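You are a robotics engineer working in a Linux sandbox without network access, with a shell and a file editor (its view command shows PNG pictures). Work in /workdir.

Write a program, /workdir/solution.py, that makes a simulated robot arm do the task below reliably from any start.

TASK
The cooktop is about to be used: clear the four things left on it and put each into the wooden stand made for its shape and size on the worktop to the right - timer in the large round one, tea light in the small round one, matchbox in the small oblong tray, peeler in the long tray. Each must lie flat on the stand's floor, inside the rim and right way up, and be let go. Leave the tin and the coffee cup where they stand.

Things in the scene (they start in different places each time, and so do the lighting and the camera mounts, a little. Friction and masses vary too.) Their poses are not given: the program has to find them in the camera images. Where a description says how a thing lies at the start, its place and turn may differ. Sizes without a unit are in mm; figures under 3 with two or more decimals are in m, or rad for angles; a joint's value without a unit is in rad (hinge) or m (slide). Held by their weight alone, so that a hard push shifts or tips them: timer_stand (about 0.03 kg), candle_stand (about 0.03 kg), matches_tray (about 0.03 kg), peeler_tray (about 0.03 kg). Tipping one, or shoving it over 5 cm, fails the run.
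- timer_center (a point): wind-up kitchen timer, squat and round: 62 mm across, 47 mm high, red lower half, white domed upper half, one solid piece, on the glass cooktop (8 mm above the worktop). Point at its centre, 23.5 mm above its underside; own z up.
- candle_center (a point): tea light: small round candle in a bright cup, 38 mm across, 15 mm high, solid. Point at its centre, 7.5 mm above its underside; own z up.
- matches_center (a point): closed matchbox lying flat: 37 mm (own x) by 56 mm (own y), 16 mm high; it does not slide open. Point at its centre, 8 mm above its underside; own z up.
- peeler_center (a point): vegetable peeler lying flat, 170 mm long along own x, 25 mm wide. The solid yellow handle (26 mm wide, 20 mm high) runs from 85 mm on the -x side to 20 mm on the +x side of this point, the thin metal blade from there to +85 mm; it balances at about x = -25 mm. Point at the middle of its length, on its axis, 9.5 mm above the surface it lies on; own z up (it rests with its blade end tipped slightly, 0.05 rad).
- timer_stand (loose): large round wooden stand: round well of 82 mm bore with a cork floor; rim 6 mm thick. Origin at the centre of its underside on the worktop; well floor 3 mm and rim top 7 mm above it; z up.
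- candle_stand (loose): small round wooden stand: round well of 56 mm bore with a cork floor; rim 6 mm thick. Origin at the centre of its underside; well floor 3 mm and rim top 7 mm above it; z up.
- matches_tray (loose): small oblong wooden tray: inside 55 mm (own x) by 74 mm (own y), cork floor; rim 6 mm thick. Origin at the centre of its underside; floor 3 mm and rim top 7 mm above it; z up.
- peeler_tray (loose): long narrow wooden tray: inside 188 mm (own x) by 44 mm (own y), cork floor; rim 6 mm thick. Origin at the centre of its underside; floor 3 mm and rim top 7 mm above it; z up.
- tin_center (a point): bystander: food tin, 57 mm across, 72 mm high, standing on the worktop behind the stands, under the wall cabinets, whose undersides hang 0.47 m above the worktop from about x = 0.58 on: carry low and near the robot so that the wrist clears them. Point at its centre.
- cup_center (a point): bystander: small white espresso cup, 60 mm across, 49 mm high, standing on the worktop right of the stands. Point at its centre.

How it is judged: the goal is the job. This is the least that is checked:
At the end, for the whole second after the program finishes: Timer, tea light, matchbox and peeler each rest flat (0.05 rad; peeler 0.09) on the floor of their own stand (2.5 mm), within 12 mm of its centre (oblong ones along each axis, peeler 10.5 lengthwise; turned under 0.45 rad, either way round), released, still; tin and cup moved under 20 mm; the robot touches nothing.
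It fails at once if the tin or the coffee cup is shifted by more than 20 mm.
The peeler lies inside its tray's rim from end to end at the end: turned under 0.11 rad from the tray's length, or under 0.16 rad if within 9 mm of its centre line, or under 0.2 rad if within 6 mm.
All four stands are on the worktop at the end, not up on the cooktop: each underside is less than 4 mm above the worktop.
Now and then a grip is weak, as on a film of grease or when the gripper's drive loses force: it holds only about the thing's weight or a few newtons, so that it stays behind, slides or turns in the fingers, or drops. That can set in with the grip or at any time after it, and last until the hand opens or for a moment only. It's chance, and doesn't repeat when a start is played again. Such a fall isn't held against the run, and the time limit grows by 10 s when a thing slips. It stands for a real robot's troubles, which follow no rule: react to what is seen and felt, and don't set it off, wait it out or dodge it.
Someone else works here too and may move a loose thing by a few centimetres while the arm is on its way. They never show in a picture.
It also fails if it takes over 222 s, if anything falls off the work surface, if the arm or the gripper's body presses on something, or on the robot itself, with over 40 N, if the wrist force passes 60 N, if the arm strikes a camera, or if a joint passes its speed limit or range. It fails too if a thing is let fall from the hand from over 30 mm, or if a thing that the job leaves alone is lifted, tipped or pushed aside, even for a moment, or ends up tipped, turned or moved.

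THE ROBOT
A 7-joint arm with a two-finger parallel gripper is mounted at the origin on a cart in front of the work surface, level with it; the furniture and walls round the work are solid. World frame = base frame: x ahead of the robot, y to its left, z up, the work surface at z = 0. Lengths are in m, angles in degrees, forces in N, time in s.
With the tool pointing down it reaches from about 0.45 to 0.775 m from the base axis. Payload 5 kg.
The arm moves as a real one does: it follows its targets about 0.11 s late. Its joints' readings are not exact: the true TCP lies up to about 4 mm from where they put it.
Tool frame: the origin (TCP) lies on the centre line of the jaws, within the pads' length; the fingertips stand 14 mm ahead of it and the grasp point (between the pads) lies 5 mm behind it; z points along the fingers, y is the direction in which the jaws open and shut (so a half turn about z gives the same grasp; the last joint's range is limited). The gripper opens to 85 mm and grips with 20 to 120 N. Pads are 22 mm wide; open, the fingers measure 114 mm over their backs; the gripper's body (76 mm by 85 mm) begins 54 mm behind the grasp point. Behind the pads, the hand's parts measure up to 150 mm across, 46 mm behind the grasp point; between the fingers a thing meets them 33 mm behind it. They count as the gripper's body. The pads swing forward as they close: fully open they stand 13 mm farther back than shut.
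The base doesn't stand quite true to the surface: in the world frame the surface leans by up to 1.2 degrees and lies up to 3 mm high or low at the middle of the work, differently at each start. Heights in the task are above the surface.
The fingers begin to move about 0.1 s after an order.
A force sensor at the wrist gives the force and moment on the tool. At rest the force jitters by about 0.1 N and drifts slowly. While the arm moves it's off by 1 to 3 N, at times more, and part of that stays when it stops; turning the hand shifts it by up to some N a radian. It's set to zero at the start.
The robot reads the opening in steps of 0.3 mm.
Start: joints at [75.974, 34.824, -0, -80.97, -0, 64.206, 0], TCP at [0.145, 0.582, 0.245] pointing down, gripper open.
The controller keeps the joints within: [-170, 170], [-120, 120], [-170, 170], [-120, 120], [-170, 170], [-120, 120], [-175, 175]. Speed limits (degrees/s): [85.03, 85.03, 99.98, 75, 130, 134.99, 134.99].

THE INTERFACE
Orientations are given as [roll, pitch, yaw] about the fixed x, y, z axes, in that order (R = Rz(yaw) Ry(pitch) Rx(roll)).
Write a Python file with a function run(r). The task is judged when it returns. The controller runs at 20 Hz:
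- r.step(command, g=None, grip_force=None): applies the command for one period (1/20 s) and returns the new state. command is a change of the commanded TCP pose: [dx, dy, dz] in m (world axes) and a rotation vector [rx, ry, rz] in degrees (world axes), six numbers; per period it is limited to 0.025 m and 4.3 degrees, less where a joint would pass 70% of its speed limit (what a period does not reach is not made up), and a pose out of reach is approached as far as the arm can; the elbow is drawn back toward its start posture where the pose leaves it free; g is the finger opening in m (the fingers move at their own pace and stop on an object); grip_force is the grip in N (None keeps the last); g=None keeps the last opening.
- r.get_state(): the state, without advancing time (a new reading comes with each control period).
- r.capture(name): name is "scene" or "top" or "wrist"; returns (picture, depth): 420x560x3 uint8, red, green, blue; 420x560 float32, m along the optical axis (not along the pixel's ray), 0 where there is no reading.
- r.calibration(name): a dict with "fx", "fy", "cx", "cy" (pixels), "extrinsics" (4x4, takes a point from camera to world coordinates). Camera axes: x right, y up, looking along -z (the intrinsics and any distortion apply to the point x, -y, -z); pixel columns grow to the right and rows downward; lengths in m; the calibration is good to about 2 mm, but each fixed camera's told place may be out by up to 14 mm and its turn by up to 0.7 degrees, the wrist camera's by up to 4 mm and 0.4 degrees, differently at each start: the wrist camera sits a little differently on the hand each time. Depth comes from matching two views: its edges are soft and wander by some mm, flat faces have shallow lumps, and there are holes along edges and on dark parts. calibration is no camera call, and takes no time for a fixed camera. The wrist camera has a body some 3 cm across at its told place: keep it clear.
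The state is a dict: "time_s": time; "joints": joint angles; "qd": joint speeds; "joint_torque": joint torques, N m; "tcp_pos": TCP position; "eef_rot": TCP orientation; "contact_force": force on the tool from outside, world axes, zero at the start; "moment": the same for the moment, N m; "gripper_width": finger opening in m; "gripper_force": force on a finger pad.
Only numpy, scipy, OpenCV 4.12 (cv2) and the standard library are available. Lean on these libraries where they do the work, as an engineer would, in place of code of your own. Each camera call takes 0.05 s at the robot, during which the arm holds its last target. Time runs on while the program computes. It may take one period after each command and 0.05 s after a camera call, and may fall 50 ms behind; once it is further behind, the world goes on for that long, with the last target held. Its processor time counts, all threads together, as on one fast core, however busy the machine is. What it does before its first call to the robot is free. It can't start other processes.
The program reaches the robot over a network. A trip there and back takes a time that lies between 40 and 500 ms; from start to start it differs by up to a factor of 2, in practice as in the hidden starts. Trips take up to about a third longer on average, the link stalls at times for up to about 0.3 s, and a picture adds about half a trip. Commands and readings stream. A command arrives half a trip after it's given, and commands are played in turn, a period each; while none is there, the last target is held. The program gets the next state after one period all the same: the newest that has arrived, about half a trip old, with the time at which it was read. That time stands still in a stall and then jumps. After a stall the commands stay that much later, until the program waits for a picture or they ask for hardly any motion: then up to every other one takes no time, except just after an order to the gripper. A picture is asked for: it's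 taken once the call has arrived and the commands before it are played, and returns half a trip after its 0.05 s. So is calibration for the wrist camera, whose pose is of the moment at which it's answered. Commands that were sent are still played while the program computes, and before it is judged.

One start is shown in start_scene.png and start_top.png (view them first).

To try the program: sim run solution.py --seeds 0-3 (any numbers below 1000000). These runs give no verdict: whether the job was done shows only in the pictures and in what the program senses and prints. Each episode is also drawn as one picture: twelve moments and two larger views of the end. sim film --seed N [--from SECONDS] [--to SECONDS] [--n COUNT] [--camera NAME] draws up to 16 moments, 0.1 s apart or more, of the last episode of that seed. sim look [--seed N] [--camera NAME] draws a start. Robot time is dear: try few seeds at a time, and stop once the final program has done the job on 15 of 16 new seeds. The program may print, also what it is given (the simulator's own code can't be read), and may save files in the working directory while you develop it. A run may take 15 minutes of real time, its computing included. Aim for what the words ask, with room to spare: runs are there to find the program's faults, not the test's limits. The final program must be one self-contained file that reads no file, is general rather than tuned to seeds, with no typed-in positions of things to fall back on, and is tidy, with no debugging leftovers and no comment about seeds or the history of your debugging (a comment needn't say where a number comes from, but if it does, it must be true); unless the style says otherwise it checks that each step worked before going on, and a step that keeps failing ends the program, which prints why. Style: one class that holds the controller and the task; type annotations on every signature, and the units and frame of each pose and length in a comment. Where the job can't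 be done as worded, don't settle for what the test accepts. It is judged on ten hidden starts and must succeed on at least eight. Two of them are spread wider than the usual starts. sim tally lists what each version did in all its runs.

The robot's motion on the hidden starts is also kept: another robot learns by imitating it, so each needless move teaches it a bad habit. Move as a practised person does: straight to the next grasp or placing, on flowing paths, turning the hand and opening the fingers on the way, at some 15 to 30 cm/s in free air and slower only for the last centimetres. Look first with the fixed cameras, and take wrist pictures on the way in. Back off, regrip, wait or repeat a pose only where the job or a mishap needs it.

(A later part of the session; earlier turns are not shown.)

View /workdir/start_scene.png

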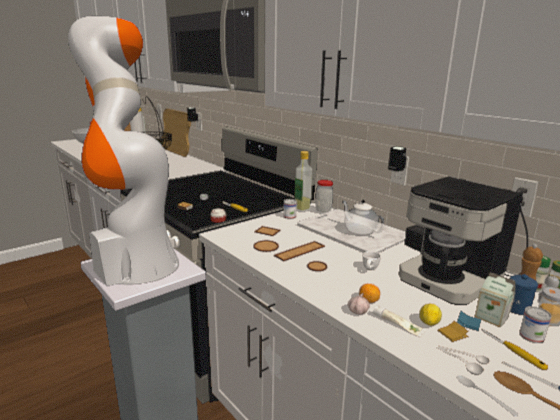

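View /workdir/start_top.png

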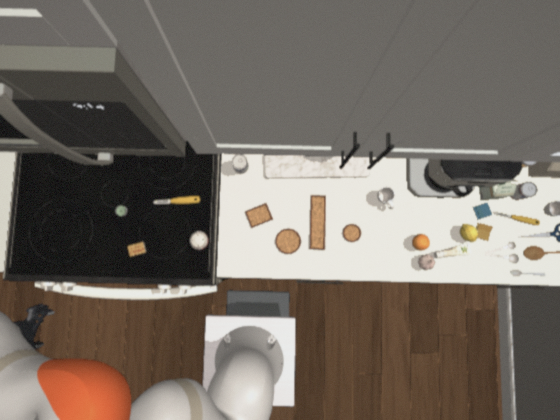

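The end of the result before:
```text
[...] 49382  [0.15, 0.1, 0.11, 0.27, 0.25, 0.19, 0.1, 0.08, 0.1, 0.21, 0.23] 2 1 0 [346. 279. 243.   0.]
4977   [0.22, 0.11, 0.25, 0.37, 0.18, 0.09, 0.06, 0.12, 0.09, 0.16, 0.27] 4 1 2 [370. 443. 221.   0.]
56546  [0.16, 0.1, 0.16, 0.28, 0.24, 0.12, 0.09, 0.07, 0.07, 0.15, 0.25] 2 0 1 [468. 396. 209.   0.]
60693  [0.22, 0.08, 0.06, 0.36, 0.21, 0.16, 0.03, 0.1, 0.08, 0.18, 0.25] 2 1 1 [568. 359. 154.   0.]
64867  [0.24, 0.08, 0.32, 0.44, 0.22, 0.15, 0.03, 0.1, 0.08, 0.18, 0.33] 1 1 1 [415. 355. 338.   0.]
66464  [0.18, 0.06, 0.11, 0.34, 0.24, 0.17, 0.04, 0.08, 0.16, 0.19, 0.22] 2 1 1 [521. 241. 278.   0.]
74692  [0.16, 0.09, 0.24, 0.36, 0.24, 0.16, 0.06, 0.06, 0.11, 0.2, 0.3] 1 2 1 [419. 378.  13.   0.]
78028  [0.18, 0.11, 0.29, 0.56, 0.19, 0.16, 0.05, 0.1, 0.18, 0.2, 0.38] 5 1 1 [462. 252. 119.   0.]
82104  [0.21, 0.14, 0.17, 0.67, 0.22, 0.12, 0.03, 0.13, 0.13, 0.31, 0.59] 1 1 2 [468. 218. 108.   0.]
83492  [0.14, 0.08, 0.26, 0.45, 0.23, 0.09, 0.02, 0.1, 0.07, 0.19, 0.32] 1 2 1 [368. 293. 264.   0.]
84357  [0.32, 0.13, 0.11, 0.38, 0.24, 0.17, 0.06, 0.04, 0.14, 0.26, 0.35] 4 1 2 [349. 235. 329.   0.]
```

```bash
cd /workdir; cat solution.py | sed -n 1,330p
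```

```bash
cd /workdir; sed -n '/def covered/,$p' solution.py; awk 'length>120{print NR": "length}' solution.py
```

```text
"""Clear the timer, tea light, matchbox and peeler off the cooktop into their stands.

The top camera gives the layout. One wrist depth picture on the way in fixes each grasp
and each placing, and one more, taken as the fingers open, checks the result.

Lengths are in m, angles in rad, forces in N and times in s. The frames are:
  world    the robot's base frame.
  surface  world x and y, with the height h above the (slightly leaning) worktop.
  tool     origin at the TCP, z along the fingers, y along the jaws, camera on the +x side.
  own      origin under the middle of a thing or stand, x along its length, z up.
A *spot* is [x, y, yaw, h of the underside] of an own frame, in the surface frame.
A *pose* is [x, y, z, tilt about x, tilt about y, yaw] of the TCP, in the world frame.
A *hold* is [x, z, pitch] of a held thing's own frame, seen from the TCP: x along tool x,
z up the hand (tool -z), pitch positive when the thing's tool +x end is raised.
"""
from __future__ import annotations

from types import SimpleNamespace
from typing import Any, Callable

import cv2
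import numpy as np
from scipy.ndimage import gaussian_filter1d
from scipy.optimize import linear_sum_assignment
from scipy.spatial import ConvexHull, cKDTree
from scipy.spatial.transform import Rotation

MM = 0.001
PERIOD = 0.05  # s, one control period

# Outlines [x, y] and upper contours [x, z] as the depth camera sees them: m, own frame.
CIRCLE = np.array([[np.cos(a), np.sin(a)] for a in np.linspace(0, 2 * np.pi, 36, endpoint=False)])
SQUARE = np.array([[1.0, 1.0], [-1.0, 1.0], [-1.0, -1.0], [1.0, -1.0]])
THINGS = {
    # width: between the pads; grip_x: own x of the grasp; band: own z range of the top's
    # points; waist: own z of the widest section; well, rim: the stand's inner and outer
    # outlines; marked: [least x, largest x, half width] of dark marks that only the top bears.
    "timer": SimpleNamespace(
        round=True, width=62 * MM, height=47 * MM, grip_x=0.0, marked=None,
        band=(22 * MM, 53 * MM), waist=24 * MM,
        outline=CIRCLE * 31 * MM, well=CIRCLE * 41 * MM, rim=CIRCLE * 47 * MM,
        contour=MM * np.array([[-31, 0], [-31, 27], [-29, 34], [-24, 42], [-15, 46], [0, 47.5],
                               [15, 46], [24, 42], [29, 34], [31, 27], [31, 0]])),
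    "tea light": SimpleNamespace(
        round=True, width=38 * MM, height=15 * MM, grip_x=0.0, marked=None,
        band=(4 * MM, 14.5 * MM), waist=10 * MM,
        outline=CIRCLE * 19 * MM, well=CIRCLE * 28 * MM, rim=CIRCLE * 34 * MM,
        contour=MM * np.array([[-19, 0], [-18.5, 13], [-15, 9], [-9, 6.5],
                               [9, 6.5], [15, 9], [18.5, 13], [19, 0]])),
    "matchbox": SimpleNamespace(
        round=False, width=37 * MM, height=16 * MM, grip_x=0.0, marked=MM * np.array([-20, 20, 11]),
        band=(10 * MM, 22 * MM), waist=14 * MM,
        outline=SQUARE * [28, 18.5] * MM, well=SQUARE * [37, 27.5] * MM,
        rim=SQUARE * [43, 33.5] * MM,
        contour=MM * np.array([[-28, 0], [-28, 15.7], [28, 15.7], [28, 0]])),
    "peeler": SimpleNamespace(
        round=False, width=26 * MM, height=20 * MM, grip_x=-25 * MM, marked=MM * np.array([32, 65, 3]),
        band=(4.5 * MM, 22 * MM), waist=7 * MM,
        outline=MM * np.array([[-85, 8], [-78, 12], [-20, 12.5], [20, 8], [22, 6.5], [76, 6], [85, 1],
                               [85, -1], [76, -6], [22, -6.5], [20, -8], [-20, -12.5], [-78, -12],
                               [-85, -8]]),
        well=SQUARE * [94, 22] * MM, rim=SQUARE * [100, 28] * MM,
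        contour=MM * np.array([[-85, 4], [-82, 13.5], [-60, 15], [-20, 16], [0, 16], [18, 13],
                               [21, 7.5], [80, 7.5], [85, 5]])),
}

# Heights above the worktop, m.
COOKTOP_H = 8 * MM
GLASS_H = 9 * MM  # the cooktop as the depth camera sees it
FLOOR_H = 3 * MM  # a stand's floor
RIM_H = 7 * MM  # a stand's rim
PICK_LOOK_H = 0.092  # the TCP while looking at a thing
CABINET_H = 0.085  # the highest TCP at which the wrist passes under the wall cabinets
PLACE_LOOK_H = 0.042  # a held thing's underside while looking at its stand

TIP_H = 6 * MM  # fingertips above a thing's underside, so that they clear the rim
CLEARANCE = 18 * MM  # above whatever a path crosses
RELEASE_GAP = 2.5 * MM  # under a thing as it is let go: the arm is too stiff to press it down
SEATED = 6.5 * MM  # largest accepted offset of a thing from its stand's centre
GRIP_FORCE = 20.0  # N
BUMP_FORCE = 12.0  # N, a change of the wrist force that stops a move
SLACK_FORCE = 4.0  # N on a pad, below which the grip has gone weak
FULL_WIDTH = 85 * MM  # the gripper's largest opening
FINGER_ROOM = 24 * MM  # opening beyond a thing's width on the way to it
RELEASE_ROOM = 16 * MM  # opening beyond a thing's width to let it go
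SPEED = 0.27  # m/s in free air
ACCELERATION = 0.8  # m/s^2
MIN_REACH = 0.42  # m from the base axis to the wrist, where the elbow is close to its limit
WRIST_LENGTH = 0.286  # m from the wrist's centre to the TCP
MAX_TWIST = np.radians(155)  # of the hand against the arm's own heading
MAX_TRIES = 7  # per thing


class CooktopClearer:
    """The arm's controller, its perception and the task."""

    def __init__(self, robot: Any) -> None:
        self.robot = robot
        self.state: dict[str, Any] = robot.get_state()
        self.pose = self.read_pose()  # commanded pose, world
        self.opening = FULL_WIDTH  # commanded finger opening, m
        self.plane = np.zeros(3)  # worktop in the world: z = plane . [x, y, 1]
        self.things: dict[str, np.ndarray] = {}  # spots
        self.stands: dict[str, np.ndarray] = {}  # spots, by the name of their thing
        self.rough: list[np.ndarray] = []  # the spots that only the top camera has seen
        self.top_errors = [np.zeros(2)]  # wrist less top camera's x and y, m, world
        self.done: set[str] = set()
        self.overturned = dict.fromkeys(THINGS, False)
        self.tries = dict.fromkeys(THINGS, 0)
        self.clutter = np.empty((0, 3))  # points on other tall things, m, surface
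        self.beside = np.empty((0, 3))  # points seen around the thing being picked, m, surface
        self.cooktop = np.empty((0, 2), np.float32)  # outline, m, world x and y
        self.rays = np.empty((0, 0, 3), np.float32)  # wrist pixels at unit depth, tool axes
        self.lens = np.zeros(3)  # wrist camera's place, m, tool
        self.held: str | None = None
        self.hold = np.zeros(3)  # of the held thing
        self.slack = 0  # periods for which the grip has been weak
        self.reversed = False  # the held thing's own x runs against tool x

    # ------------------------------------------------------------------ geometry

    @staticmethod
    def wrap(angle: Any, period: float = 2 * np.pi) -> Any:
        """The angle (rad) brought within half a period of zero."""
        return (angle + period / 2) % period - period / 2

    @staticmethod
    def turn(xy: np.ndarray, yaw: float) -> np.ndarray:
        """Plane points or vectors (m) turned anticlockwise by yaw (rad)."""
        c, s = np.cos(yaw), np.sin(yaw)
        return np.asarray(xy) @ np.array([[c, s], [-s, c]])

    @staticmethod
    def densify(line: np.ndarray, step: float) -> np.ndarray:
        """A polyline resampled evenly, at most step (m) apart."""
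        along = np.r_[0, np.cumsum(np.linalg.norm(np.diff(line, axis=0), axis=1))]
        at = np.linspace(0, along[-1], max(int(along[-1] / step) + 2, 3))
        return np.column_stack([np.interp(at, along, column) for column in line.T])

    @staticmethod
    def rotation(pose: np.ndarray) -> Rotation:
        """The tool's orientation in the world for a pose."""
        return Rotation.from_rotvec([*pose[3:5], 0]) * Rotation.from_euler("xyz", [np.pi, 0, pose[5]])

    @staticmethod
    def tip_reach(width: float) -> float:
        """Tool z (m) of the fingertips at an opening (m): the pads swing on 57 mm links."""
        return float(np.sqrt(57.15**2 - (width / MM / 2 - 5.5) ** 2) - 42.9) * MM

    @staticmethod
    def twist(xy: np.ndarray, yaw: float) -> float:
        """A hand yaw (rad) against the heading of the arm that reaches for xy (m, world)."""
        return yaw - float(np.arctan2(xy[1], xy[0]))

    @staticmethod
    def fit_plane(points: np.ndarray, tolerances: tuple[float, ...]) -> np.ndarray:
        """[a, b, c] of the main plane z = a x + b y + c in points (m), by shrinking tolerances (m)."""
        basis = np.column_stack([points[:, :2], np.ones(len(points))])
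        plane = np.array([0, 0, np.median(points[:, 2])])
        for tolerance in tolerances:
            near = np.abs(points[:, 2] - basis @ plane) < tolerance
            plane = np.linalg.lstsq(basis[near], points[near, 2], rcond=None)[0]
        return plane

    def worktop_z(self, xy: np.ndarray) -> Any:
        """World z (m) of the worktop under xy (m, world)."""
        return xy @ self.plane[:2] + self.plane[2]

    def ceiling(self, xy: np.ndarray) -> Any:
        """The highest TCP z (m, world) at xy (m, world) that keeps the wrist clear of the cabinets."""
        return self.worktop_z(xy) + CABINET_H + np.maximum(0, 0.55 - xy[..., 0])

    def slant(self, pose: np.ndarray) -> np.ndarray:
        """A pose's tilt (rad) from square to the worktop: [roll about tool x, pitch with +x side up]."""
        return self.turn(pose[3:5] - [self.plane[1], -self.plane[0]], -pose[5]) * [1, -1]

    def pose_at(self, xy: np.ndarray, h: float, yaw: float, pitch: float = 0.0) -> np.ndarray:
        """The pose at xy, h (m, surface), square to the worktop but for pitch (rad, +x side up).

        Close to the base, the hand leans just enough to keep the wrist at its least reach.
        """
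        tilt = np.array([self.plane[1], -self.plane[0]]) + self.turn([0, -pitch], yaw)
        wrist = xy + WRIST_LENGTH * np.array([tilt[1], -tilt[0]])
        radius = np.linalg.norm(wrist)
        tilt += np.array([-wrist[1], wrist[0]]) / radius * max(0, MIN_REACH - radius) / WRIST_LENGTH
        return np.array([*xy, min(h + self.worktop_z(xy), self.ceiling(xy)), *tilt, yaw])

    def obstacles(self, skip: str | None) -> np.ndarray:
        """Points (m, surface) on the tops of the clutter and of all things but one."""
        clouds = [self.clutter, self.beside]
        for name, spot in self.things.items():
            if name != skip:
                thing = THINGS[name]
                edge = self.densify(np.vstack([thing.outline, thing.outline[0]]), 6 * MM)
                xy = spot[:2] + self.turn(edge, spot[2])
                clouds.append(np.column_stack([xy, np.full(len(xy), spot[3] + thing.height)]))
        return np.vstack(clouds)

    # ------------------------------------------------------------------ motion

    def read_pose(self) -> np.ndarray:
        """The measured pose, its yaw counted so that the twist is under half a turn."""
        position = self.state["tcp_pos"]
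        tool = Rotation.from_euler("xyz", self.state["eef_rot"], degrees=True)
        tilt = Rotation.align_vectors([tool.apply([0, 0, 1])], [[0, 0, -1]])[0]
        x_axis = (tilt.inv() * tool).apply([1, 0, 0])
        heading = np.arctan2(position[1], position[0])
        yaw = heading + self.wrap(np.arctan2(x_axis[1], x_axis[0]) - heading)
        return np.array([*position, *tilt.as_rotvec()[:2], yaw])

    def step(self, pose: np.ndarray) -> None:
        """Command a pose (world) and the present opening for one period."""
        spin = (self.rotation(pose) * self.rotation(self.pose).inv()).as_rotvec(degrees=True)
        self.state = self.robot.step([*(pose[:3] - self.pose[:3]), *spin], self.opening, GRIP_FORCE)
        self.pose = pose
        self.slack = self.slack + 1 if self.held and self.state["gripper_force"] < SLACK_FORCE else 0

    def wait_for(self, condition: Callable[[], bool], timeout: float) -> bool:
        """Hold the pose until the condition is met; False if timeout (s) passes first."""
        for _ in range(round(timeout / PERIOD)):
            self.step(self.pose)
            if condition():
                return True
        return False

    def footprint(self) -> tuple[float, float, float, float]:
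        """The fingers and their load: least and largest tool x, half width, depth below the TCP (m)."""
        if self.held is None:
            return -14 * MM, 14 * MM, self.opening / 2 + 15 * MM, self.tip_reach(self.opening)
        side = self.held_side(self.hold)
        return side[:, 0].min(), side[:, 0].max(), THINGS[self.held].width / 2 + 15 * MM, -side[:, 1].min()

    def least_carry_h(self) -> float:
        """The lowest TCP height (m, surface) at which shut fingers pass over their own fallen load."""
        return GLASS_H + THINGS[self.held].height + self.tip_reach(0) + 2 * MM if self.held else 0.0

    def held_side(self, hold: np.ndarray) -> np.ndarray:
        """The held thing's side view for a hold: [along tool x, up the hand] from the TCP, m."""
        contour = THINGS[self.held].contour
        side = np.vstack([contour, contour * [1, 0]]) * [-1 if self.reversed else 1, 1]
        return hold[:2] + self.turn(side, hold[2])

    def route(self, goal: np.ndarray) -> np.ndarray:
        """Poses (world) of one low arch from here to the goal, over what lies between."""
        share = np.linspace(0, 1, 40)
        poses = self.pose + share[:, None] * (goal - self.pose)
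        radius = np.linalg.norm(poses[:, :2], axis=1)
        least = min(radius[0], radius[-1], MIN_REACH + 0.03)
        poses[:, :2] *= np.maximum(1, least / radius)[:, None]

        back, front, half_width, depth = self.footprint()
        points = self.obstacles(self.held)
        margin = np.where(points[:, 2] > 35 * MM, 30 * MM, 15 * MM)
        needed = np.empty(len(poses))
        for i, pose in enumerate(poses):
            x, y = self.turn(points[:, :2] - pose[:2], -pose[5]).T
            under = (x > back - margin) & (x < front + margin) & (np.abs(y) < half_width + margin)
            needed[i] = points[under, 2].max(initial=GLASS_H + 4 * MM) + CLEARANCE + depth
        needed = np.maximum(needed, self.least_carry_h()) + self.worktop_z(poses[:, :2])
        travel = np.linalg.norm(goal[:2] - self.pose[:2]) + 0.1 * abs(goal[5] - self.pose[5])
        needed = np.minimum(needed, max(self.pose[2], goal[2]) + 4 * max(0, travel - 4 * MM))  # no arch for a nudge
        needed[[0, -1]] = np.maximum(needed[[0, -1]], [self.pose[2], goal[2]])
        arch = np.vstack([np.column_stack([share, needed]), [[0, -1], [1, -1]]])
        corners = np.sort([i for i in ConvexHull(arch).vertices if i < len(share)])
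        poses[:, 2] = np.minimum(np.interp(share, share[corners], needed[corners]), self.ceiling(poses[:, :2]))
        return np.vstack([self.pose, poses, goal])

    def schedule(self, route: np.ndarray, soft_start: bool, soft_end: bool) -> np.ndarray:
        """One pose (world) per period along the rounded route, slow at the soft ends."""
        scale = np.array([1, 1, 1, 0.1, 0.1, 0.1])  # m of path per m or rad
        path = self.densify(route * scale, 2 * MM)
        path = np.pad(path, ((40, 40), (0, 0)), "reflect", reflect_type="odd")
        path = gaussian_filter1d(path, 7.5, axis=0)[40:-40]
        steps = np.maximum(np.linalg.norm(np.diff(path, axis=0), axis=1), 1e-9)
        along = np.r_[0, np.cumsum(steps)]
        poses = path / scale

        # The shoulder is 0.36 m up; the links from there to the wrist are 0.42 and 0.40 m long.
        span = np.hypot(np.linalg.norm(poses[:, :2], axis=1), poses[:, 2] + WRIST_LENGTH - 0.36)
        elbow = np.arccos(np.clip((span**2 - 0.42**2 - 0.40**2) / (2 * 0.42 * 0.40), -1, 1))
        twist = poses[:, 5] - np.arctan2(poses[:, 1], poses[:, 0])
        speed = np.full(len(path), SPEED)
        for angle, rate in ((elbow, 42), (twist, 75), (poses[:, 5], 70), (poses[:, 3], 25), (poses[:, 4], 25)):
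            speed = np.minimum(speed, np.radians(rate) / (np.abs(np.gradient(angle, along)) + 1e-9))
        bend = np.linalg.norm(np.gradient(np.gradient(path, along, axis=0), along, axis=0), axis=1)
        speed = np.minimum(speed, np.sqrt(ACCELERATION / (bend + 1e-9)))
        if soft_start:
            speed = np.minimum(speed, 0.05 + 6 * along)
        if soft_end:
            speed = np.minimum(speed, 0.018 + 3.5 * (along[-1] - along))
        speed[[0, -1]] = 0
        for i, ds in enumerate(steps):
            speed[i + 1] = min(speed[i + 1], np.sqrt(speed[i] ** 2 + 2 * ACCELERATION * ds))
        for i, ds in reversed(list(enumerate(steps))):
            speed[i] = min(speed[i], np.sqrt(speed[i + 1] ** 2 + 2 * ACCELERATION * ds))
        times = np.r_[0, np.cumsum(2 * steps / (speed[:-1] + speed[1:]))]
        ticks = np.linspace(0, times[-1], int(times[-1] / PERIOD) + 2)[1:]
        return np.column_stack([np.interp(ticks, times, column) for column in poses.T])

    def move(self, goal: np.ndarray, opening: float | None = None, landing: bool = False,
             alarm: Callable[[], bool] = lambda: False) -> bool:
        """Go to a pose (world), changing the opening (m) once clear of the start.

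        Returns False if a bump while landing, a drop or the alarm ends the move early.
        """
        route = self.route(goal)
        poses = self.schedule(route, route[1, 2] - route[0, 2] > 10 * MM, landing)
        force = self.state["contact_force"]
        for i, pose in enumerate(poses):
            if opening is not None and (pose[2] > route[1, 2] - 12 * MM or i > len(poses) / 2):
                self.opening = opening
            self.step(pose)
            if landing and np.linalg.norm(self.state["contact_force"] - force) > BUMP_FORCE:
                self.give_way()
                return False
            if self.dropped() or alarm():
                self.brake(poses[i:])
                return False
        return True

    def brake(self, ahead: np.ndarray) -> None:
        """Come smoothly to rest along the first of the poses (world) still ahead."""
        for index in np.cumsum([0.8, 0.6, 0.4, 0.2]):
            self.step(np.array([np.interp(index, np.arange(len(ahead)), column) for column in ahead.T]))

    def give_way(self) -> None:
        """Take the load off a contact: go back to just above where it was felt."""
        print("bumped into something on the way down")
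        felt = self.pose.copy()
        felt[:3] = self.state["tcp_pos"] + [0, 0, 1.5 * MM]
```

```text
    def covered(self, xy: np.ndarray, outline: np.ndarray, spot: np.ndarray, margin: float) -> np.ndarray:
        """Which points (m, world) lie within margin (m) of the hull of an outline (m, own) at a spot."""
        own = self.turn(xy - spot[:2], -spot[2])
        inside = (np.abs(own) < np.abs(outline).max(axis=0) + margin).all(axis=-1)
        sides = ConvexHull(outline).equations
        inside[inside] = (own[inside] @ sides[:, :2].T + sides[:, 2]).max(axis=1) < margin
        return inside

    def wrist_cloud(self) -> tuple[np.ndarray, np.ndarray]:
        """A wrist picture as points (m, tool) off the blurred depth edges, and which bear no mark or glare."""
        picture, depth = self.robot.capture("wrist")
        self.state = self.robot.get_state()
        kernel = np.ones((3, 3))
        jump = cv2.dilate(depth, kernel) - cv2.erode(np.where(depth > 0, depth, np.float32(9)), kernel)
        good = (depth > 0) & (depth < 0.45) & (jump < 8 * MM)
        green = cv2.blur(picture[..., 1], (2, 2))
        blank = (green > 0.85 * cv2.morphologyEx(green, cv2.MORPH_CLOSE, np.ones((9, 9)))) & (green < 250)
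        return self.lens + self.rays[good] * depth[good, None], blank[good]

    def calibrate_wrist(self) -> None:
        """Correct the wrist camera's told place by where it sees the fully open fingers."""
        calibration = self.robot.calibration("wrist")
        tool = self.rotation(self.pose).as_matrix()
        self.rays = (self.pixel_rays(calibration) @ tool).astype(np.float32)
        self.lens = (calibration["extrinsics"][:3, 3] - self.pose[:3]) @ tool
        x, y, z = self.wrist_cloud()[0].T / MM
        pads = (z > -28) & (z < -12)
        faces = [y[pads & (np.abs(x) < 5) & (np.abs(y - side) < 7)] for side in (-43, 43)]
        if min(map(len, faces)) < 30:
            raise RuntimeError("the wrist camera does not show the fingers")
        dy = (np.median(faces[0]) + np.median(faces[1])) / 2
        across = np.abs(y - dy)
        dx = np.percentile(x[pads & (across > 44) & (across < 48) & (x > 3)], 70) - 11  # the pads' edges
        links = (np.abs(x - dx) < 7) & (across > 56) & (across < 64) & (z > -62) & (z < -42)
        dz = np.median(z[links]) + 52.8  # the outer links' upper faces
        self.lens = self.lens - np.array([dx, dy, dz]) * MM

    def look(self) -> SimpleNamespace:
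        """Take a wrist picture and refit the worktop.

        The view holds its points in the tool frame and in the surface frame, and the camera's
        place in the surface frame, all in m; which points bear no mark or glare; and the force
        on a pad (N) just before the picture.
        """
        for _ in range(2):
            self.step(self.pose)
        grip = self.state["gripper_force"]
        tool, blank = self.wrist_cloud()
        self.pose = pose = self.read_pose()
        rotation = self.rotation(pose).as_matrix()
        points, lens = tool @ rotation.T + pose[:3], rotation @ self.lens + pose[:3]

        sample = points[::150].copy()
        sample[:, 2] -= self.worktop_z(sample[:, :2])
        sample = sample[np.abs(sample[:, 2]) < 30 * MM]
        inside = np.array([self.cooktop_depth(point) for point in sample])
        bare = max(sample[inside > 0.03] - [0, 0, GLASS_H], sample[inside < -0.03], key=len)
        if len(bare) < 50:
            raise RuntimeError("the wrist camera shows too little of the work surface")
        self.plane = self.plane + self.fit_plane(bare, (5 * MM, 3 * MM, 2 * MM, 1.3 * MM, 1.3 * MM))
        points[:, 2] -= self.worktop_z(points[:, :2])
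        lens[2] -= self.worktop_z(lens[:2])
        return SimpleNamespace(tool=tool, points=points, blank=blank, lens=lens, grip=grip)

    @staticmethod
    def slice_votes(points: np.ndarray, lens: np.ndarray, low: float, high: float, ceiling: float,
                    waist: float) -> tuple[np.ndarray, np.ndarray]:
        """Places (m, world) and votes of points seen from lens, for a top between low and high (m, surface).

        A ray that ends lower votes against it where it passes the waist height; points above
        the ceiling may only hide it, and have no vote.
        """
        points = points[points[:, 2] < ceiling]
        h = points[:, 2]
        share = np.where(h < low, (waist - h) / (lens[2] - h), 0)
        xy = points[:, :2] + share[:, None] * (lens[:2] - points[:, :2])
        return xy, np.where((h >= low) & (h <= high), 1.0, -1.0)

    def record(self, spots: dict[str, np.ndarray], name: str, spot: np.ndarray) -> None:
        """Store a spot seen from the wrist, and correct the top camera's other findings by it."""
        last, spots[name] = spots[name], spot
        if any(last is rough for rough in self.rough):
            self.rough = [rough for rough in self.rough if rough is not last]
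            applied = np.median(self.top_errors, axis=0)
            self.top_errors.append(spot[:2] - last[:2] + applied)
            change = np.median(self.top_errors, axis=0) - applied
            for places in (*self.rough, self.clutter, self.cooktop):
                places[..., :2] += change

    def find_thing(self, view: SimpleNamespace, name: str) -> bool:
        """Update a thing's spot from a view: near its last spot, or else anywhere and on any level."""
        thing, last = THINGS[name], self.things[name]
        tries = [(last[3], 0.06, np.radians(30))]
        tries += [(h, 0.12, np.pi) for h in (COOKTOP_H, FLOOR_H, 0.0, 16 * MM)]
        points = view.points
        for other in self.done - {name}:  # so that a thing already put away is not taken for this one
            known, place = THINGS[other], self.things[other]
            top = place[3] + known.contour[:, 1].max() + 2 * MM
            points = points[~(self.covered(points[:, :2], known.outline, place, 2 * MM) & (points[:, 2] < top))]
        best, spot = 0.45, None
        for h, reach, sweep in tries:
            low, high = h + thing.band[0], h + thing.band[1]
            xy, votes = self.slice_votes(points, view.lens, low, high, high + 20 * MM, h + thing.waist)
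            found, score, _ = self.search(xy, votes, [thing.outline], last, reach, 0 if thing.round else sweep)
            if score > best:
                best, spot = score, np.array([*found, h])
            if best > 0.6 and reach < 0.1:
                break
        if spot is None:
            return False
        x, y = self.turn(view.points[:, :2] - spot[:2], -spot[2]).T
        rest = view.points[:, 2] - np.interp(x, *thing.contour.T)
        crest = (np.abs(x - thing.grip_x) < 13 * MM) & (np.abs(y) < 4 * MM) & (np.abs(rest - spot[3]) < 10 * MM)
        if crest.sum() > 30:
            spot[3] = np.median(rest[crest])
        self.record(self.things, name, spot)
        return True

    def find_stand(self, view: SimpleNamespace, name: str, hint: bool = False) -> bool:
        """Update a stand's spot if a view shows enough of its rim to fix it, and say if it does.

        With hint, a looser fit is kept too, to show where to look next.
        """
        thing = THINGS[name]
        xy, votes = self.slice_votes(view.points, view.lens, RIM_H - 2.5 * MM, RIM_H + 3 * MM, RIM_H + 3 * MM, RIM_H)
        found, score, lead = self.search(xy, votes, [thing.rim, thing.well], self.stands[name], 0.07,
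                                         0 if thing.round else np.radians(30))
        seen, fixed = score > 0.13, lead > 0.04
        if seen and (fixed or hint):
            self.record(self.stands, name, np.array([*found, 0.0]))
        return seen and fixed

    def find_hold(self, view: SimpleNamespace) -> None:
        """Update the hold from the thing's contour between the fingers: it may have slid or turned."""
        thing = THINGS[self.held]
        x, y, z = view.tool.T
        h = view.points[:, 2]
        strip = np.column_stack([x, -z])[(np.abs(y) < 4 * MM) & (z > -38 * MM) & (h > GLASS_H + 1.5 * MM)
                                         & (np.abs(x) < np.ptp(thing.contour[:, 0]) / 2 + 30 * MM)]
        if len(strip) < 50:
            return
        strip = strip[:: len(strip) // 150 + 1]
        contour = cKDTree(self.densify(thing.contour * [-1 if self.reversed else 1, 1], 0.5 * MM))

        def misfit(holds: np.ndarray) -> np.ndarray:
            """Mean capped distance (m) of the strip from the contour, for each hold."""
            offset = strip - holds[:, None, :2]
            c, s = np.cos(holds[:, 2:]), np.sin(holds[:, 2:])
            own = np.dstack([c * offset[..., 0] + s * offset[..., 1], c * offset[..., 1] - s * offset[..., 0]])
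            return np.minimum(contour.query(own, distance_upper_bound=6 * MM)[0], 6 * MM).mean(axis=1)

        def refine(start: np.ndarray, spread: np.ndarray, counts: tuple[int, int, int]) -> np.ndarray:
            """The best hold on a grid of counts within spread (m, m, rad) of start, turned about the TCP."""
            axes = [np.linspace(-size, size, count) for size, count in zip(spread, counts)]
            changes = np.stack(np.meshgrid(*axes), axis=-1).reshape(-1, 3)
            holds = np.array([[*(self.turn(start[:2], pitch) + [dx, dz]), start[2] + pitch]
                              for dx, dz, pitch in changes])
            return holds[misfit(holds).argmin()]

        best = refine(self.hold, np.array([0, 8 * MM, 0]), (1, 33, 1))  # it mostly slides straight down
        if misfit(best[None])[0] > 1.2 * MM:
            turned = best
            for scale in 0.4 ** np.arange(4):
                turned = refine(turned, scale * np.array([12 * MM, 12 * MM, np.radians(40)]), (5, 7, 9))
            errors = misfit(np.array([turned, best]))
            if errors[0] < 0.7 * errors[1]:
                best = turned
        if np.abs((best - self.hold) / [2 * MM, 2 * MM, 0.05]).max() > 1:
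            print(f"the {self.held} has moved in the fingers")
        self.hold = best

    def upside_down(self, view: SimpleNamespace, name: str) -> bool:
        """Whether a thing with a marked top, just found in a view, shows a blank face."""
        marked, spot = THINGS[name].marked, self.things[name]
        if marked is None:
            return False
        x, y = self.turn(view.points[:, :2] - spot[:2], -spot[2]).T
        patch = (x > marked[0]) & (x < marked[1]) & (np.abs(y) < marked[2]) & (view.points[:, 2] < spot[3] + 25 * MM)
        return bool(patch.sum() > 200 and view.blank[patch].mean() > 0.99)

    def seated(self, name: str) -> bool:
        """Whether a thing, as last seen, lies on the floor of its stand, central and clear of the rim."""
        thing, spot, stand = THINGS[name], self.things[name], self.stands[name]
        corners = spot[:2] + self.turn(thing.outline, spot[2])
        return bool(np.linalg.norm(spot[:2] - stand[:2]) < SEATED and abs(spot[3] - FLOOR_H) < 2 * MM
                    and self.covered(corners, thing.well, stand, -1 * MM).all())

    # ------------------------------------------------------------------ planning

    def crowding(self, points: np.ndarray, xy: np.ndarray, yaw: float, tip_h: float, opening: float) -> float:
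        """Cost of the hand standing close to points, with its tips at xy and tip_h (all m, surface)."""
        points = points[points[:, 2] > tip_h - 1.5 * MM]
        x, y = np.abs(self.turn(points[:, :2] - xy, -yaw)).T
        backs = opening / 2 + 14.5 * MM
        half_width = np.interp(points[:, 2] - tip_h, [0, 28 * MM, 55 * MM], [backs - 4 * MM, backs, 75 * MM])
        gap = np.maximum(x - 14 * MM, y - half_width).min(initial=1.0)
        return float(max(0, 12 * MM - gap) * 100 + max(0, 3 * MM - gap) * 1500)

    def hand_yaws(self, xy: np.ndarray, axis: float | None) -> np.ndarray:
        """Hand yaws (rad) within the wrist's range at xy (m, world): along an axis (rad), or any."""
        heading = np.arctan2(xy[1], xy[0])
        if axis is None:
            twists = self.twist(self.pose[:2], self.pose[5]) + np.radians(np.arange(-180, 180, 15))
        else:
            twists = self.wrap(axis - heading + np.array([0, np.pi]))
        return heading + twists[np.abs(twists) < MAX_TWIST]

    def plan_place(self, name: str, offset: float, twist: float, points: np.ndarray) -> tuple[float, float]:
        """Cost and hand yaw (rad) for placing a thing held offset (m, tool x) at a twist (rad)."""
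        thing, stand = THINGS[name], self.stands[name]
        options = []
        for yaw in self.hand_yaws(stand[:2], None if thing.round else stand[2]):
            xy = stand[:2] - self.turn([offset, 0], yaw)
            cost = abs(self.twist(xy, yaw) - twist) + 100 * max(0, MIN_REACH - np.linalg.norm(xy))
            cost += self.crowding(points, xy, yaw, FLOOR_H + TIP_H, thing.width + RELEASE_ROOM)
            options.append((cost, yaw))
        return min(options)

    def plan_grasp(self, name: str, points: np.ndarray) -> SimpleNamespace:
        """The grasp with the most room among points (m, surface) and the least turning.

        It holds the TCP's xy and h (m, surface), the yaw (rad), the opening (m) and a cost.
        """
        thing, spot = THINGS[name], self.things[name]
        points = points[np.linalg.norm(points[:, :2] - spot[:2], axis=1) < 0.14]
        now = self.twist(self.pose[:2], self.pose[5])
        options = []
        for yaw in self.hand_yaws(spot[:2], None if thing.round else spot[2]):
            for shift in (0,) if thing.round else (0, -10 * MM, 10 * MM):
                xy = spot[:2] + self.turn([thing.grip_x + shift, 0], spot[2])
                twist = self.twist(xy, yaw)
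                effort = abs(twist - now) + 0.3 * abs(twist) + 80 * abs(shift)
                effort += 100 * max(0, MIN_REACH - np.linalg.norm(xy))
                if not thing.round:
                    offset = self.turn(spot[:2] - xy, -yaw)[0]
                    effort += self.plan_place(name, offset, twist, np.empty((0, 3)))[0]
                for room, lift in ((FINGER_ROOM, 0), (FINGER_ROOM / 2, 0), (FINGER_ROOM / 2, 3 * MM)):
                    opening, tip_h = min(thing.width + room, FULL_WIDTH), spot[3] + TIP_H + lift
                    cost = effort + 30 * (FINGER_ROOM - room) + 300 * lift
                    cost += self.crowding(points, xy, yaw, tip_h, opening)
                    options.append(SimpleNamespace(xy=xy, h=tip_h + self.tip_reach(thing.width), yaw=yaw,
                                                   opening=opening, cost=cost))
        return min(options, key=lambda grasp: grasp.cost)

    def choose(self, names: list[str]) -> str:
        """The thing to clear next: easy to grasp, near, and so that little is carried over the timer."""
        def crosses(name: str, timer: np.ndarray) -> bool:
            """Whether a thing's way to its stand leads over the timer at a spot."""
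            way = self.densify(np.array([self.things[name][:2], self.stands[name][:2]]), 0.01)
            way *= np.maximum(1, (MIN_REACH + 0.03) / np.linalg.norm(way, axis=1))[:, None]
            return np.linalg.norm(way - timer[:2], axis=1).min() < 0.06 + THINGS[name].outline.max()

        def cost(name: str) -> float:
            effort = self.plan_grasp(name, self.obstacles(name)).cost
            effort += 2 * np.linalg.norm(self.things[name][:2] - self.pose[:2])
            if "timer" not in names:
                return effort
            if name != "timer":
                return effort + 3 * (crosses(name, self.things["timer"]) > crosses(name, self.stands["timer"]))
            return effort + 3 * any(crosses(other, self.stands[name]) > crosses(other, self.things[name])
                                    for other in names if other != name)

        return min(names, key=cost)

    def viewpoint(self, xy: np.ndarray, h: float, yaw: float, back: float) -> np.ndarray:
        """A pose at h on the way in to xy (m, surface), set back (m, tool -x) for a clear view."""
        way = xy - self.pose[:2]
        sideways = np.clip(self.turn(way, -yaw)[1] * 0.1, -15 * MM, 15 * MM)
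        at = xy - self.turn([back, sideways], yaw)
        return self.pose_at(at * max(1, MIN_REACH / np.linalg.norm(at)), h, yaw)

    # ------------------------------------------------------------------ the task

    def approach(self, name: str) -> SimpleNamespace:
        """Go to a thing, opening the fingers, and return a view that shows it well."""
        self.beside = np.empty((0, 3))
        shifts = [(0, 0), (0, 0.09), (0, -0.09), (-0.09, 0), (0.07, 0)]  # where to search: m, world
        seen_before = False
        while shifts:
            expected = self.things[name].copy()
            grasp = self.plan_grasp(name, self.obstacles(name))
            self.move(self.viewpoint(grasp.xy + shifts[0], PICK_LOOK_H, grasp.yaw, 15 * MM), grasp.opening)
            view = self.look()
            if not self.find_thing(view, name):
                shifts.pop(0)
                continue
            change = self.things[name] - expected
            in_good_view = (np.linalg.norm(change[:2] - shifts[0]) < 0.06
                            and (THINGS[name].round or abs(self.wrap(change[2], np.pi)) < 0.6))
            if in_good_view or seen_before:
                return view
            shifts[0], seen_before = (0, 0), True
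        raise RuntimeError(f"the {name} is not to be seen upright near where it last was")

    def pick(self, name: str, view: SimpleNamespace) -> bool:
        """Grasp a thing just seen in a view; True once the pads press on its full width."""
        thing, spot = THINGS[name], self.things[name]
        others = view.points[::6]
        others = others[(others[:, 2] > spot[3] + 4 * MM) & (others[:, 2] < PICK_LOOK_H - 25 * MM)]
        others = others[~self.covered(others[:, :2], thing.outline, spot, 7 * MM)]
        if len(others) > 8:
            others = others[cKDTree(others).query(others, 6)[0][:, -1] < 5 * MM]
        self.beside = others
        grasp = self.plan_grasp(name, others)
        if not self.move(self.pose_at(grasp.xy, grasp.h, grasp.yaw), grasp.opening, landing=True):
            return False
        self.opening = 0.0
        self.wait_for(lambda: self.state["gripper_force"] > GRIP_FORCE / 2
                      or self.state["gripper_width"] < thing.width / 2, 1.5)
        width, force = self.state["gripper_width"], self.state["gripper_force"]
        if abs(width - thing.width) > 7 * MM or force < GRIP_FORCE / 2:
            print(f"poor grip on the {name}: {width / MM:.0f} mm, {force:.0f} N")
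            self.start_release(grasp.opening)
            self.confirm_release()
            return False
        self.held = name
        self.reversed = not thing.round and np.cos(grasp.yaw - spot[2]) < 0
        pitch = -self.slant(self.pose)[1]
        offset = [self.turn(spot[:2] - grasp.xy, -grasp.yaw)[0], spot[3] - grasp.h]
        self.hold = np.array([*self.turn(offset, pitch), pitch])
        return True

    def start_release(self, opening: float) -> None:
        """Order the fingers to an opening (m), and allow for their delay."""
        self.opening, self.held = min(opening, FULL_WIDTH), None
        for _ in range(3):
            self.step(self.pose)

    def confirm_release(self) -> None:
        """Make sure that the fingers have opened before the hand moves off."""
        if not self.wait_for(lambda: self.state["gripper_width"] > self.opening - 4 * MM, 2.0):
            raise RuntimeError("the fingers do not open")

    def carry(self, name: str) -> SimpleNamespace | None:
        """Bring the held thing to its stand and return the view that shows it; None if the grip fails."""
        thing, grasp = THINGS[name], self.pose

        def weak_at_lift() -> bool:
            return self.slack >= 3 and np.linalg.norm(self.pose[:2] - grasp[:2]) < 0.05

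        for extra in (0, -0.015, 0.035, -0.04):  # m further back along tool x
            twist = self.twist(self.pose[:2], self.pose[5])
            yaw = self.plan_place(name, self.hold[0], twist, self.obstacles(name))[1]
            xy = self.stands[name][:2] - self.turn([self.hold[0], 0], yaw)
            back = min(20 * MM, 85 * MM - self.hold[0] - thing.rim[:, 0].max())  # keeps the far rim in view
            h = max(PLACE_LOOK_H + self.footprint()[3], self.least_carry_h())
            if not self.move(self.viewpoint(xy, h, yaw, back + extra), alarm=weak_at_lift):
                self.put_back(grasp)
                return None
            view = self.look()
            if self.dropped():
                return None
            if self.find_stand(view, name, hint=True):
                return view
        raise RuntimeError(f"the {name}'s stand is not to be seen near where it last was")

    def put_back(self, grasp: np.ndarray) -> None:
        """Set a weakly held thing down at its grasp pose (world), unless it has stayed behind."""
        if self.held is None or self.wait_for(self.dropped, 0.7):
            return
        name = self.held
        print(f"weak grip on the {name}")
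        self.move(grasp, landing=True)
        self.things[name][:2] = grasp[:2] + self.turn([self.hold[0], 0], grasp[5])
        if self.held is not None:
            self.start_release(THINGS[name].width + RELEASE_ROOM)
            self.confirm_release()

    def placing_pose(self, name: str) -> np.ndarray:
        """The pose (world) that centres the held thing just above its stand's floor."""
        thing, stand = THINGS[name], self.stands[name]
        twist = self.twist(self.pose[:2], self.pose[5])
        yaw = self.plan_place(name, self.hold[0], twist, self.obstacles(name))[1]
        pitch = np.clip(-self.hold[2], -0.2, 0.2)  # the hand leans to level a thing that has turned
        roll, pitch = self.slant(self.pose_at(stand[:2] - self.turn([self.hold[0], 0], yaw), 0, yaw, pitch))
        side = self.turn(self.held_side(self.hold), pitch)
        xy = stand[:2] - self.turn([(side[:, 0].min() + side[:, 0].max()) / 2, 0], yaw)
        h = FLOOR_H + RELEASE_GAP - side[:, 1].min() + abs(roll) * thing.width / 2
        return self.pose_at(xy, h, yaw, pitch)

    def place(self, name: str, view: SimpleNamespace) -> bool:
        """Lower the held thing, just seen in a view, into its stand and let go; True if it is seated."""
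        thing, stand = THINGS[name], self.stands[name]

        def grip_changed() -> bool:
            """The thing may have slid since the view, and would then land early and hard."""
            return looks_left > 0 and abs(self.state["gripper_force"] - view.grip) > 1.5

        for looks_left in (2, 1, 0):
            self.find_hold(view)
            if self.move(self.placing_pose(name), landing=True, alarm=grip_changed) or not grip_changed():
                break
            if self.held is not None:
                view = self.look()
            if self.held is None or self.dropped():
                return False
        if self.held is None:
            return False
        self.beside = np.empty((0, 3))
        self.things[name] = np.array([*stand[:2], self.pose[5] + np.pi * self.reversed, FLOOR_H])
        self.start_release(thing.width + RELEASE_ROOM)
        view = self.look()
        self.confirm_release()
        self.find_stand(view, name)
        return self.find_thing(view, name) and self.seated(name)

    def review(self, view: SimpleNamespace) -> None:
        """After a mishap, put back on the list any thing in a view that was knocked off its seat."""
        for name in sorted(self.done):
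            near = np.linalg.norm(self.things[name][:2] - self.pose[:2]) < 0.12
            if near and self.find_thing(view, name) and self.find_stand(view, name) and not self.seated(name):
                print(f"the {name} has been knocked off its seat")
                self.done.remove(name)

    def clear(self, name: str) -> None:
        """Put one thing into its stand, starting over from wherever a mishap leaves it."""
        while self.tries[name] < MAX_TRIES:
            self.tries[name] += 1
            view = self.approach(name)
            if self.tries[name] > 1:
                self.review(view)
                self.overturned[name] = self.upside_down(view, name)
                near_stand = np.linalg.norm(self.things[name][:2] - self.stands[name][:2]) < 0.05
                if near_stand and self.find_stand(view, name) and self.seated(name):
                    return
            if self.pick(name, view) and (view := self.carry(name)) and self.place(name, view):
                return
            print(f"the {name} is not in its stand yet")
        raise RuntimeError(f"the {name} is still not in its stand after {MAX_TRIES} tries")

    def run(self) -> None:
        """Do the whole job, or print why it cannot go on."""
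        try:
            self.survey()
            self.calibrate_wrist()
            while left := [name for name in THINGS if name not in self.done]:
                name = self.choose(left)
                self.clear(name)
                self.done.add(name)
                print(f"the {name} is in its stand")
            for name in filter(self.overturned.get, THINGS):
                print(f"not done: the {name} turned upside down as it fell, and I cannot right it")
        except RuntimeError as error:
            print(f"stopped: {error}")
        h = self.pose[2] - self.worktop_z(self.pose[:2])
        if self.held is None and h < PICK_LOOK_H - 20 * MM:
            self.move(self.pose_at(self.pose[:2], PICK_LOOK_H - 10 * MM, self.pose[5]))


def run(r: Any) -> None:
    """Entry point: clear the cooktop with the robot r."""
    cv2.setNumThreads(1)
    CooktopClearer(r).run()
```

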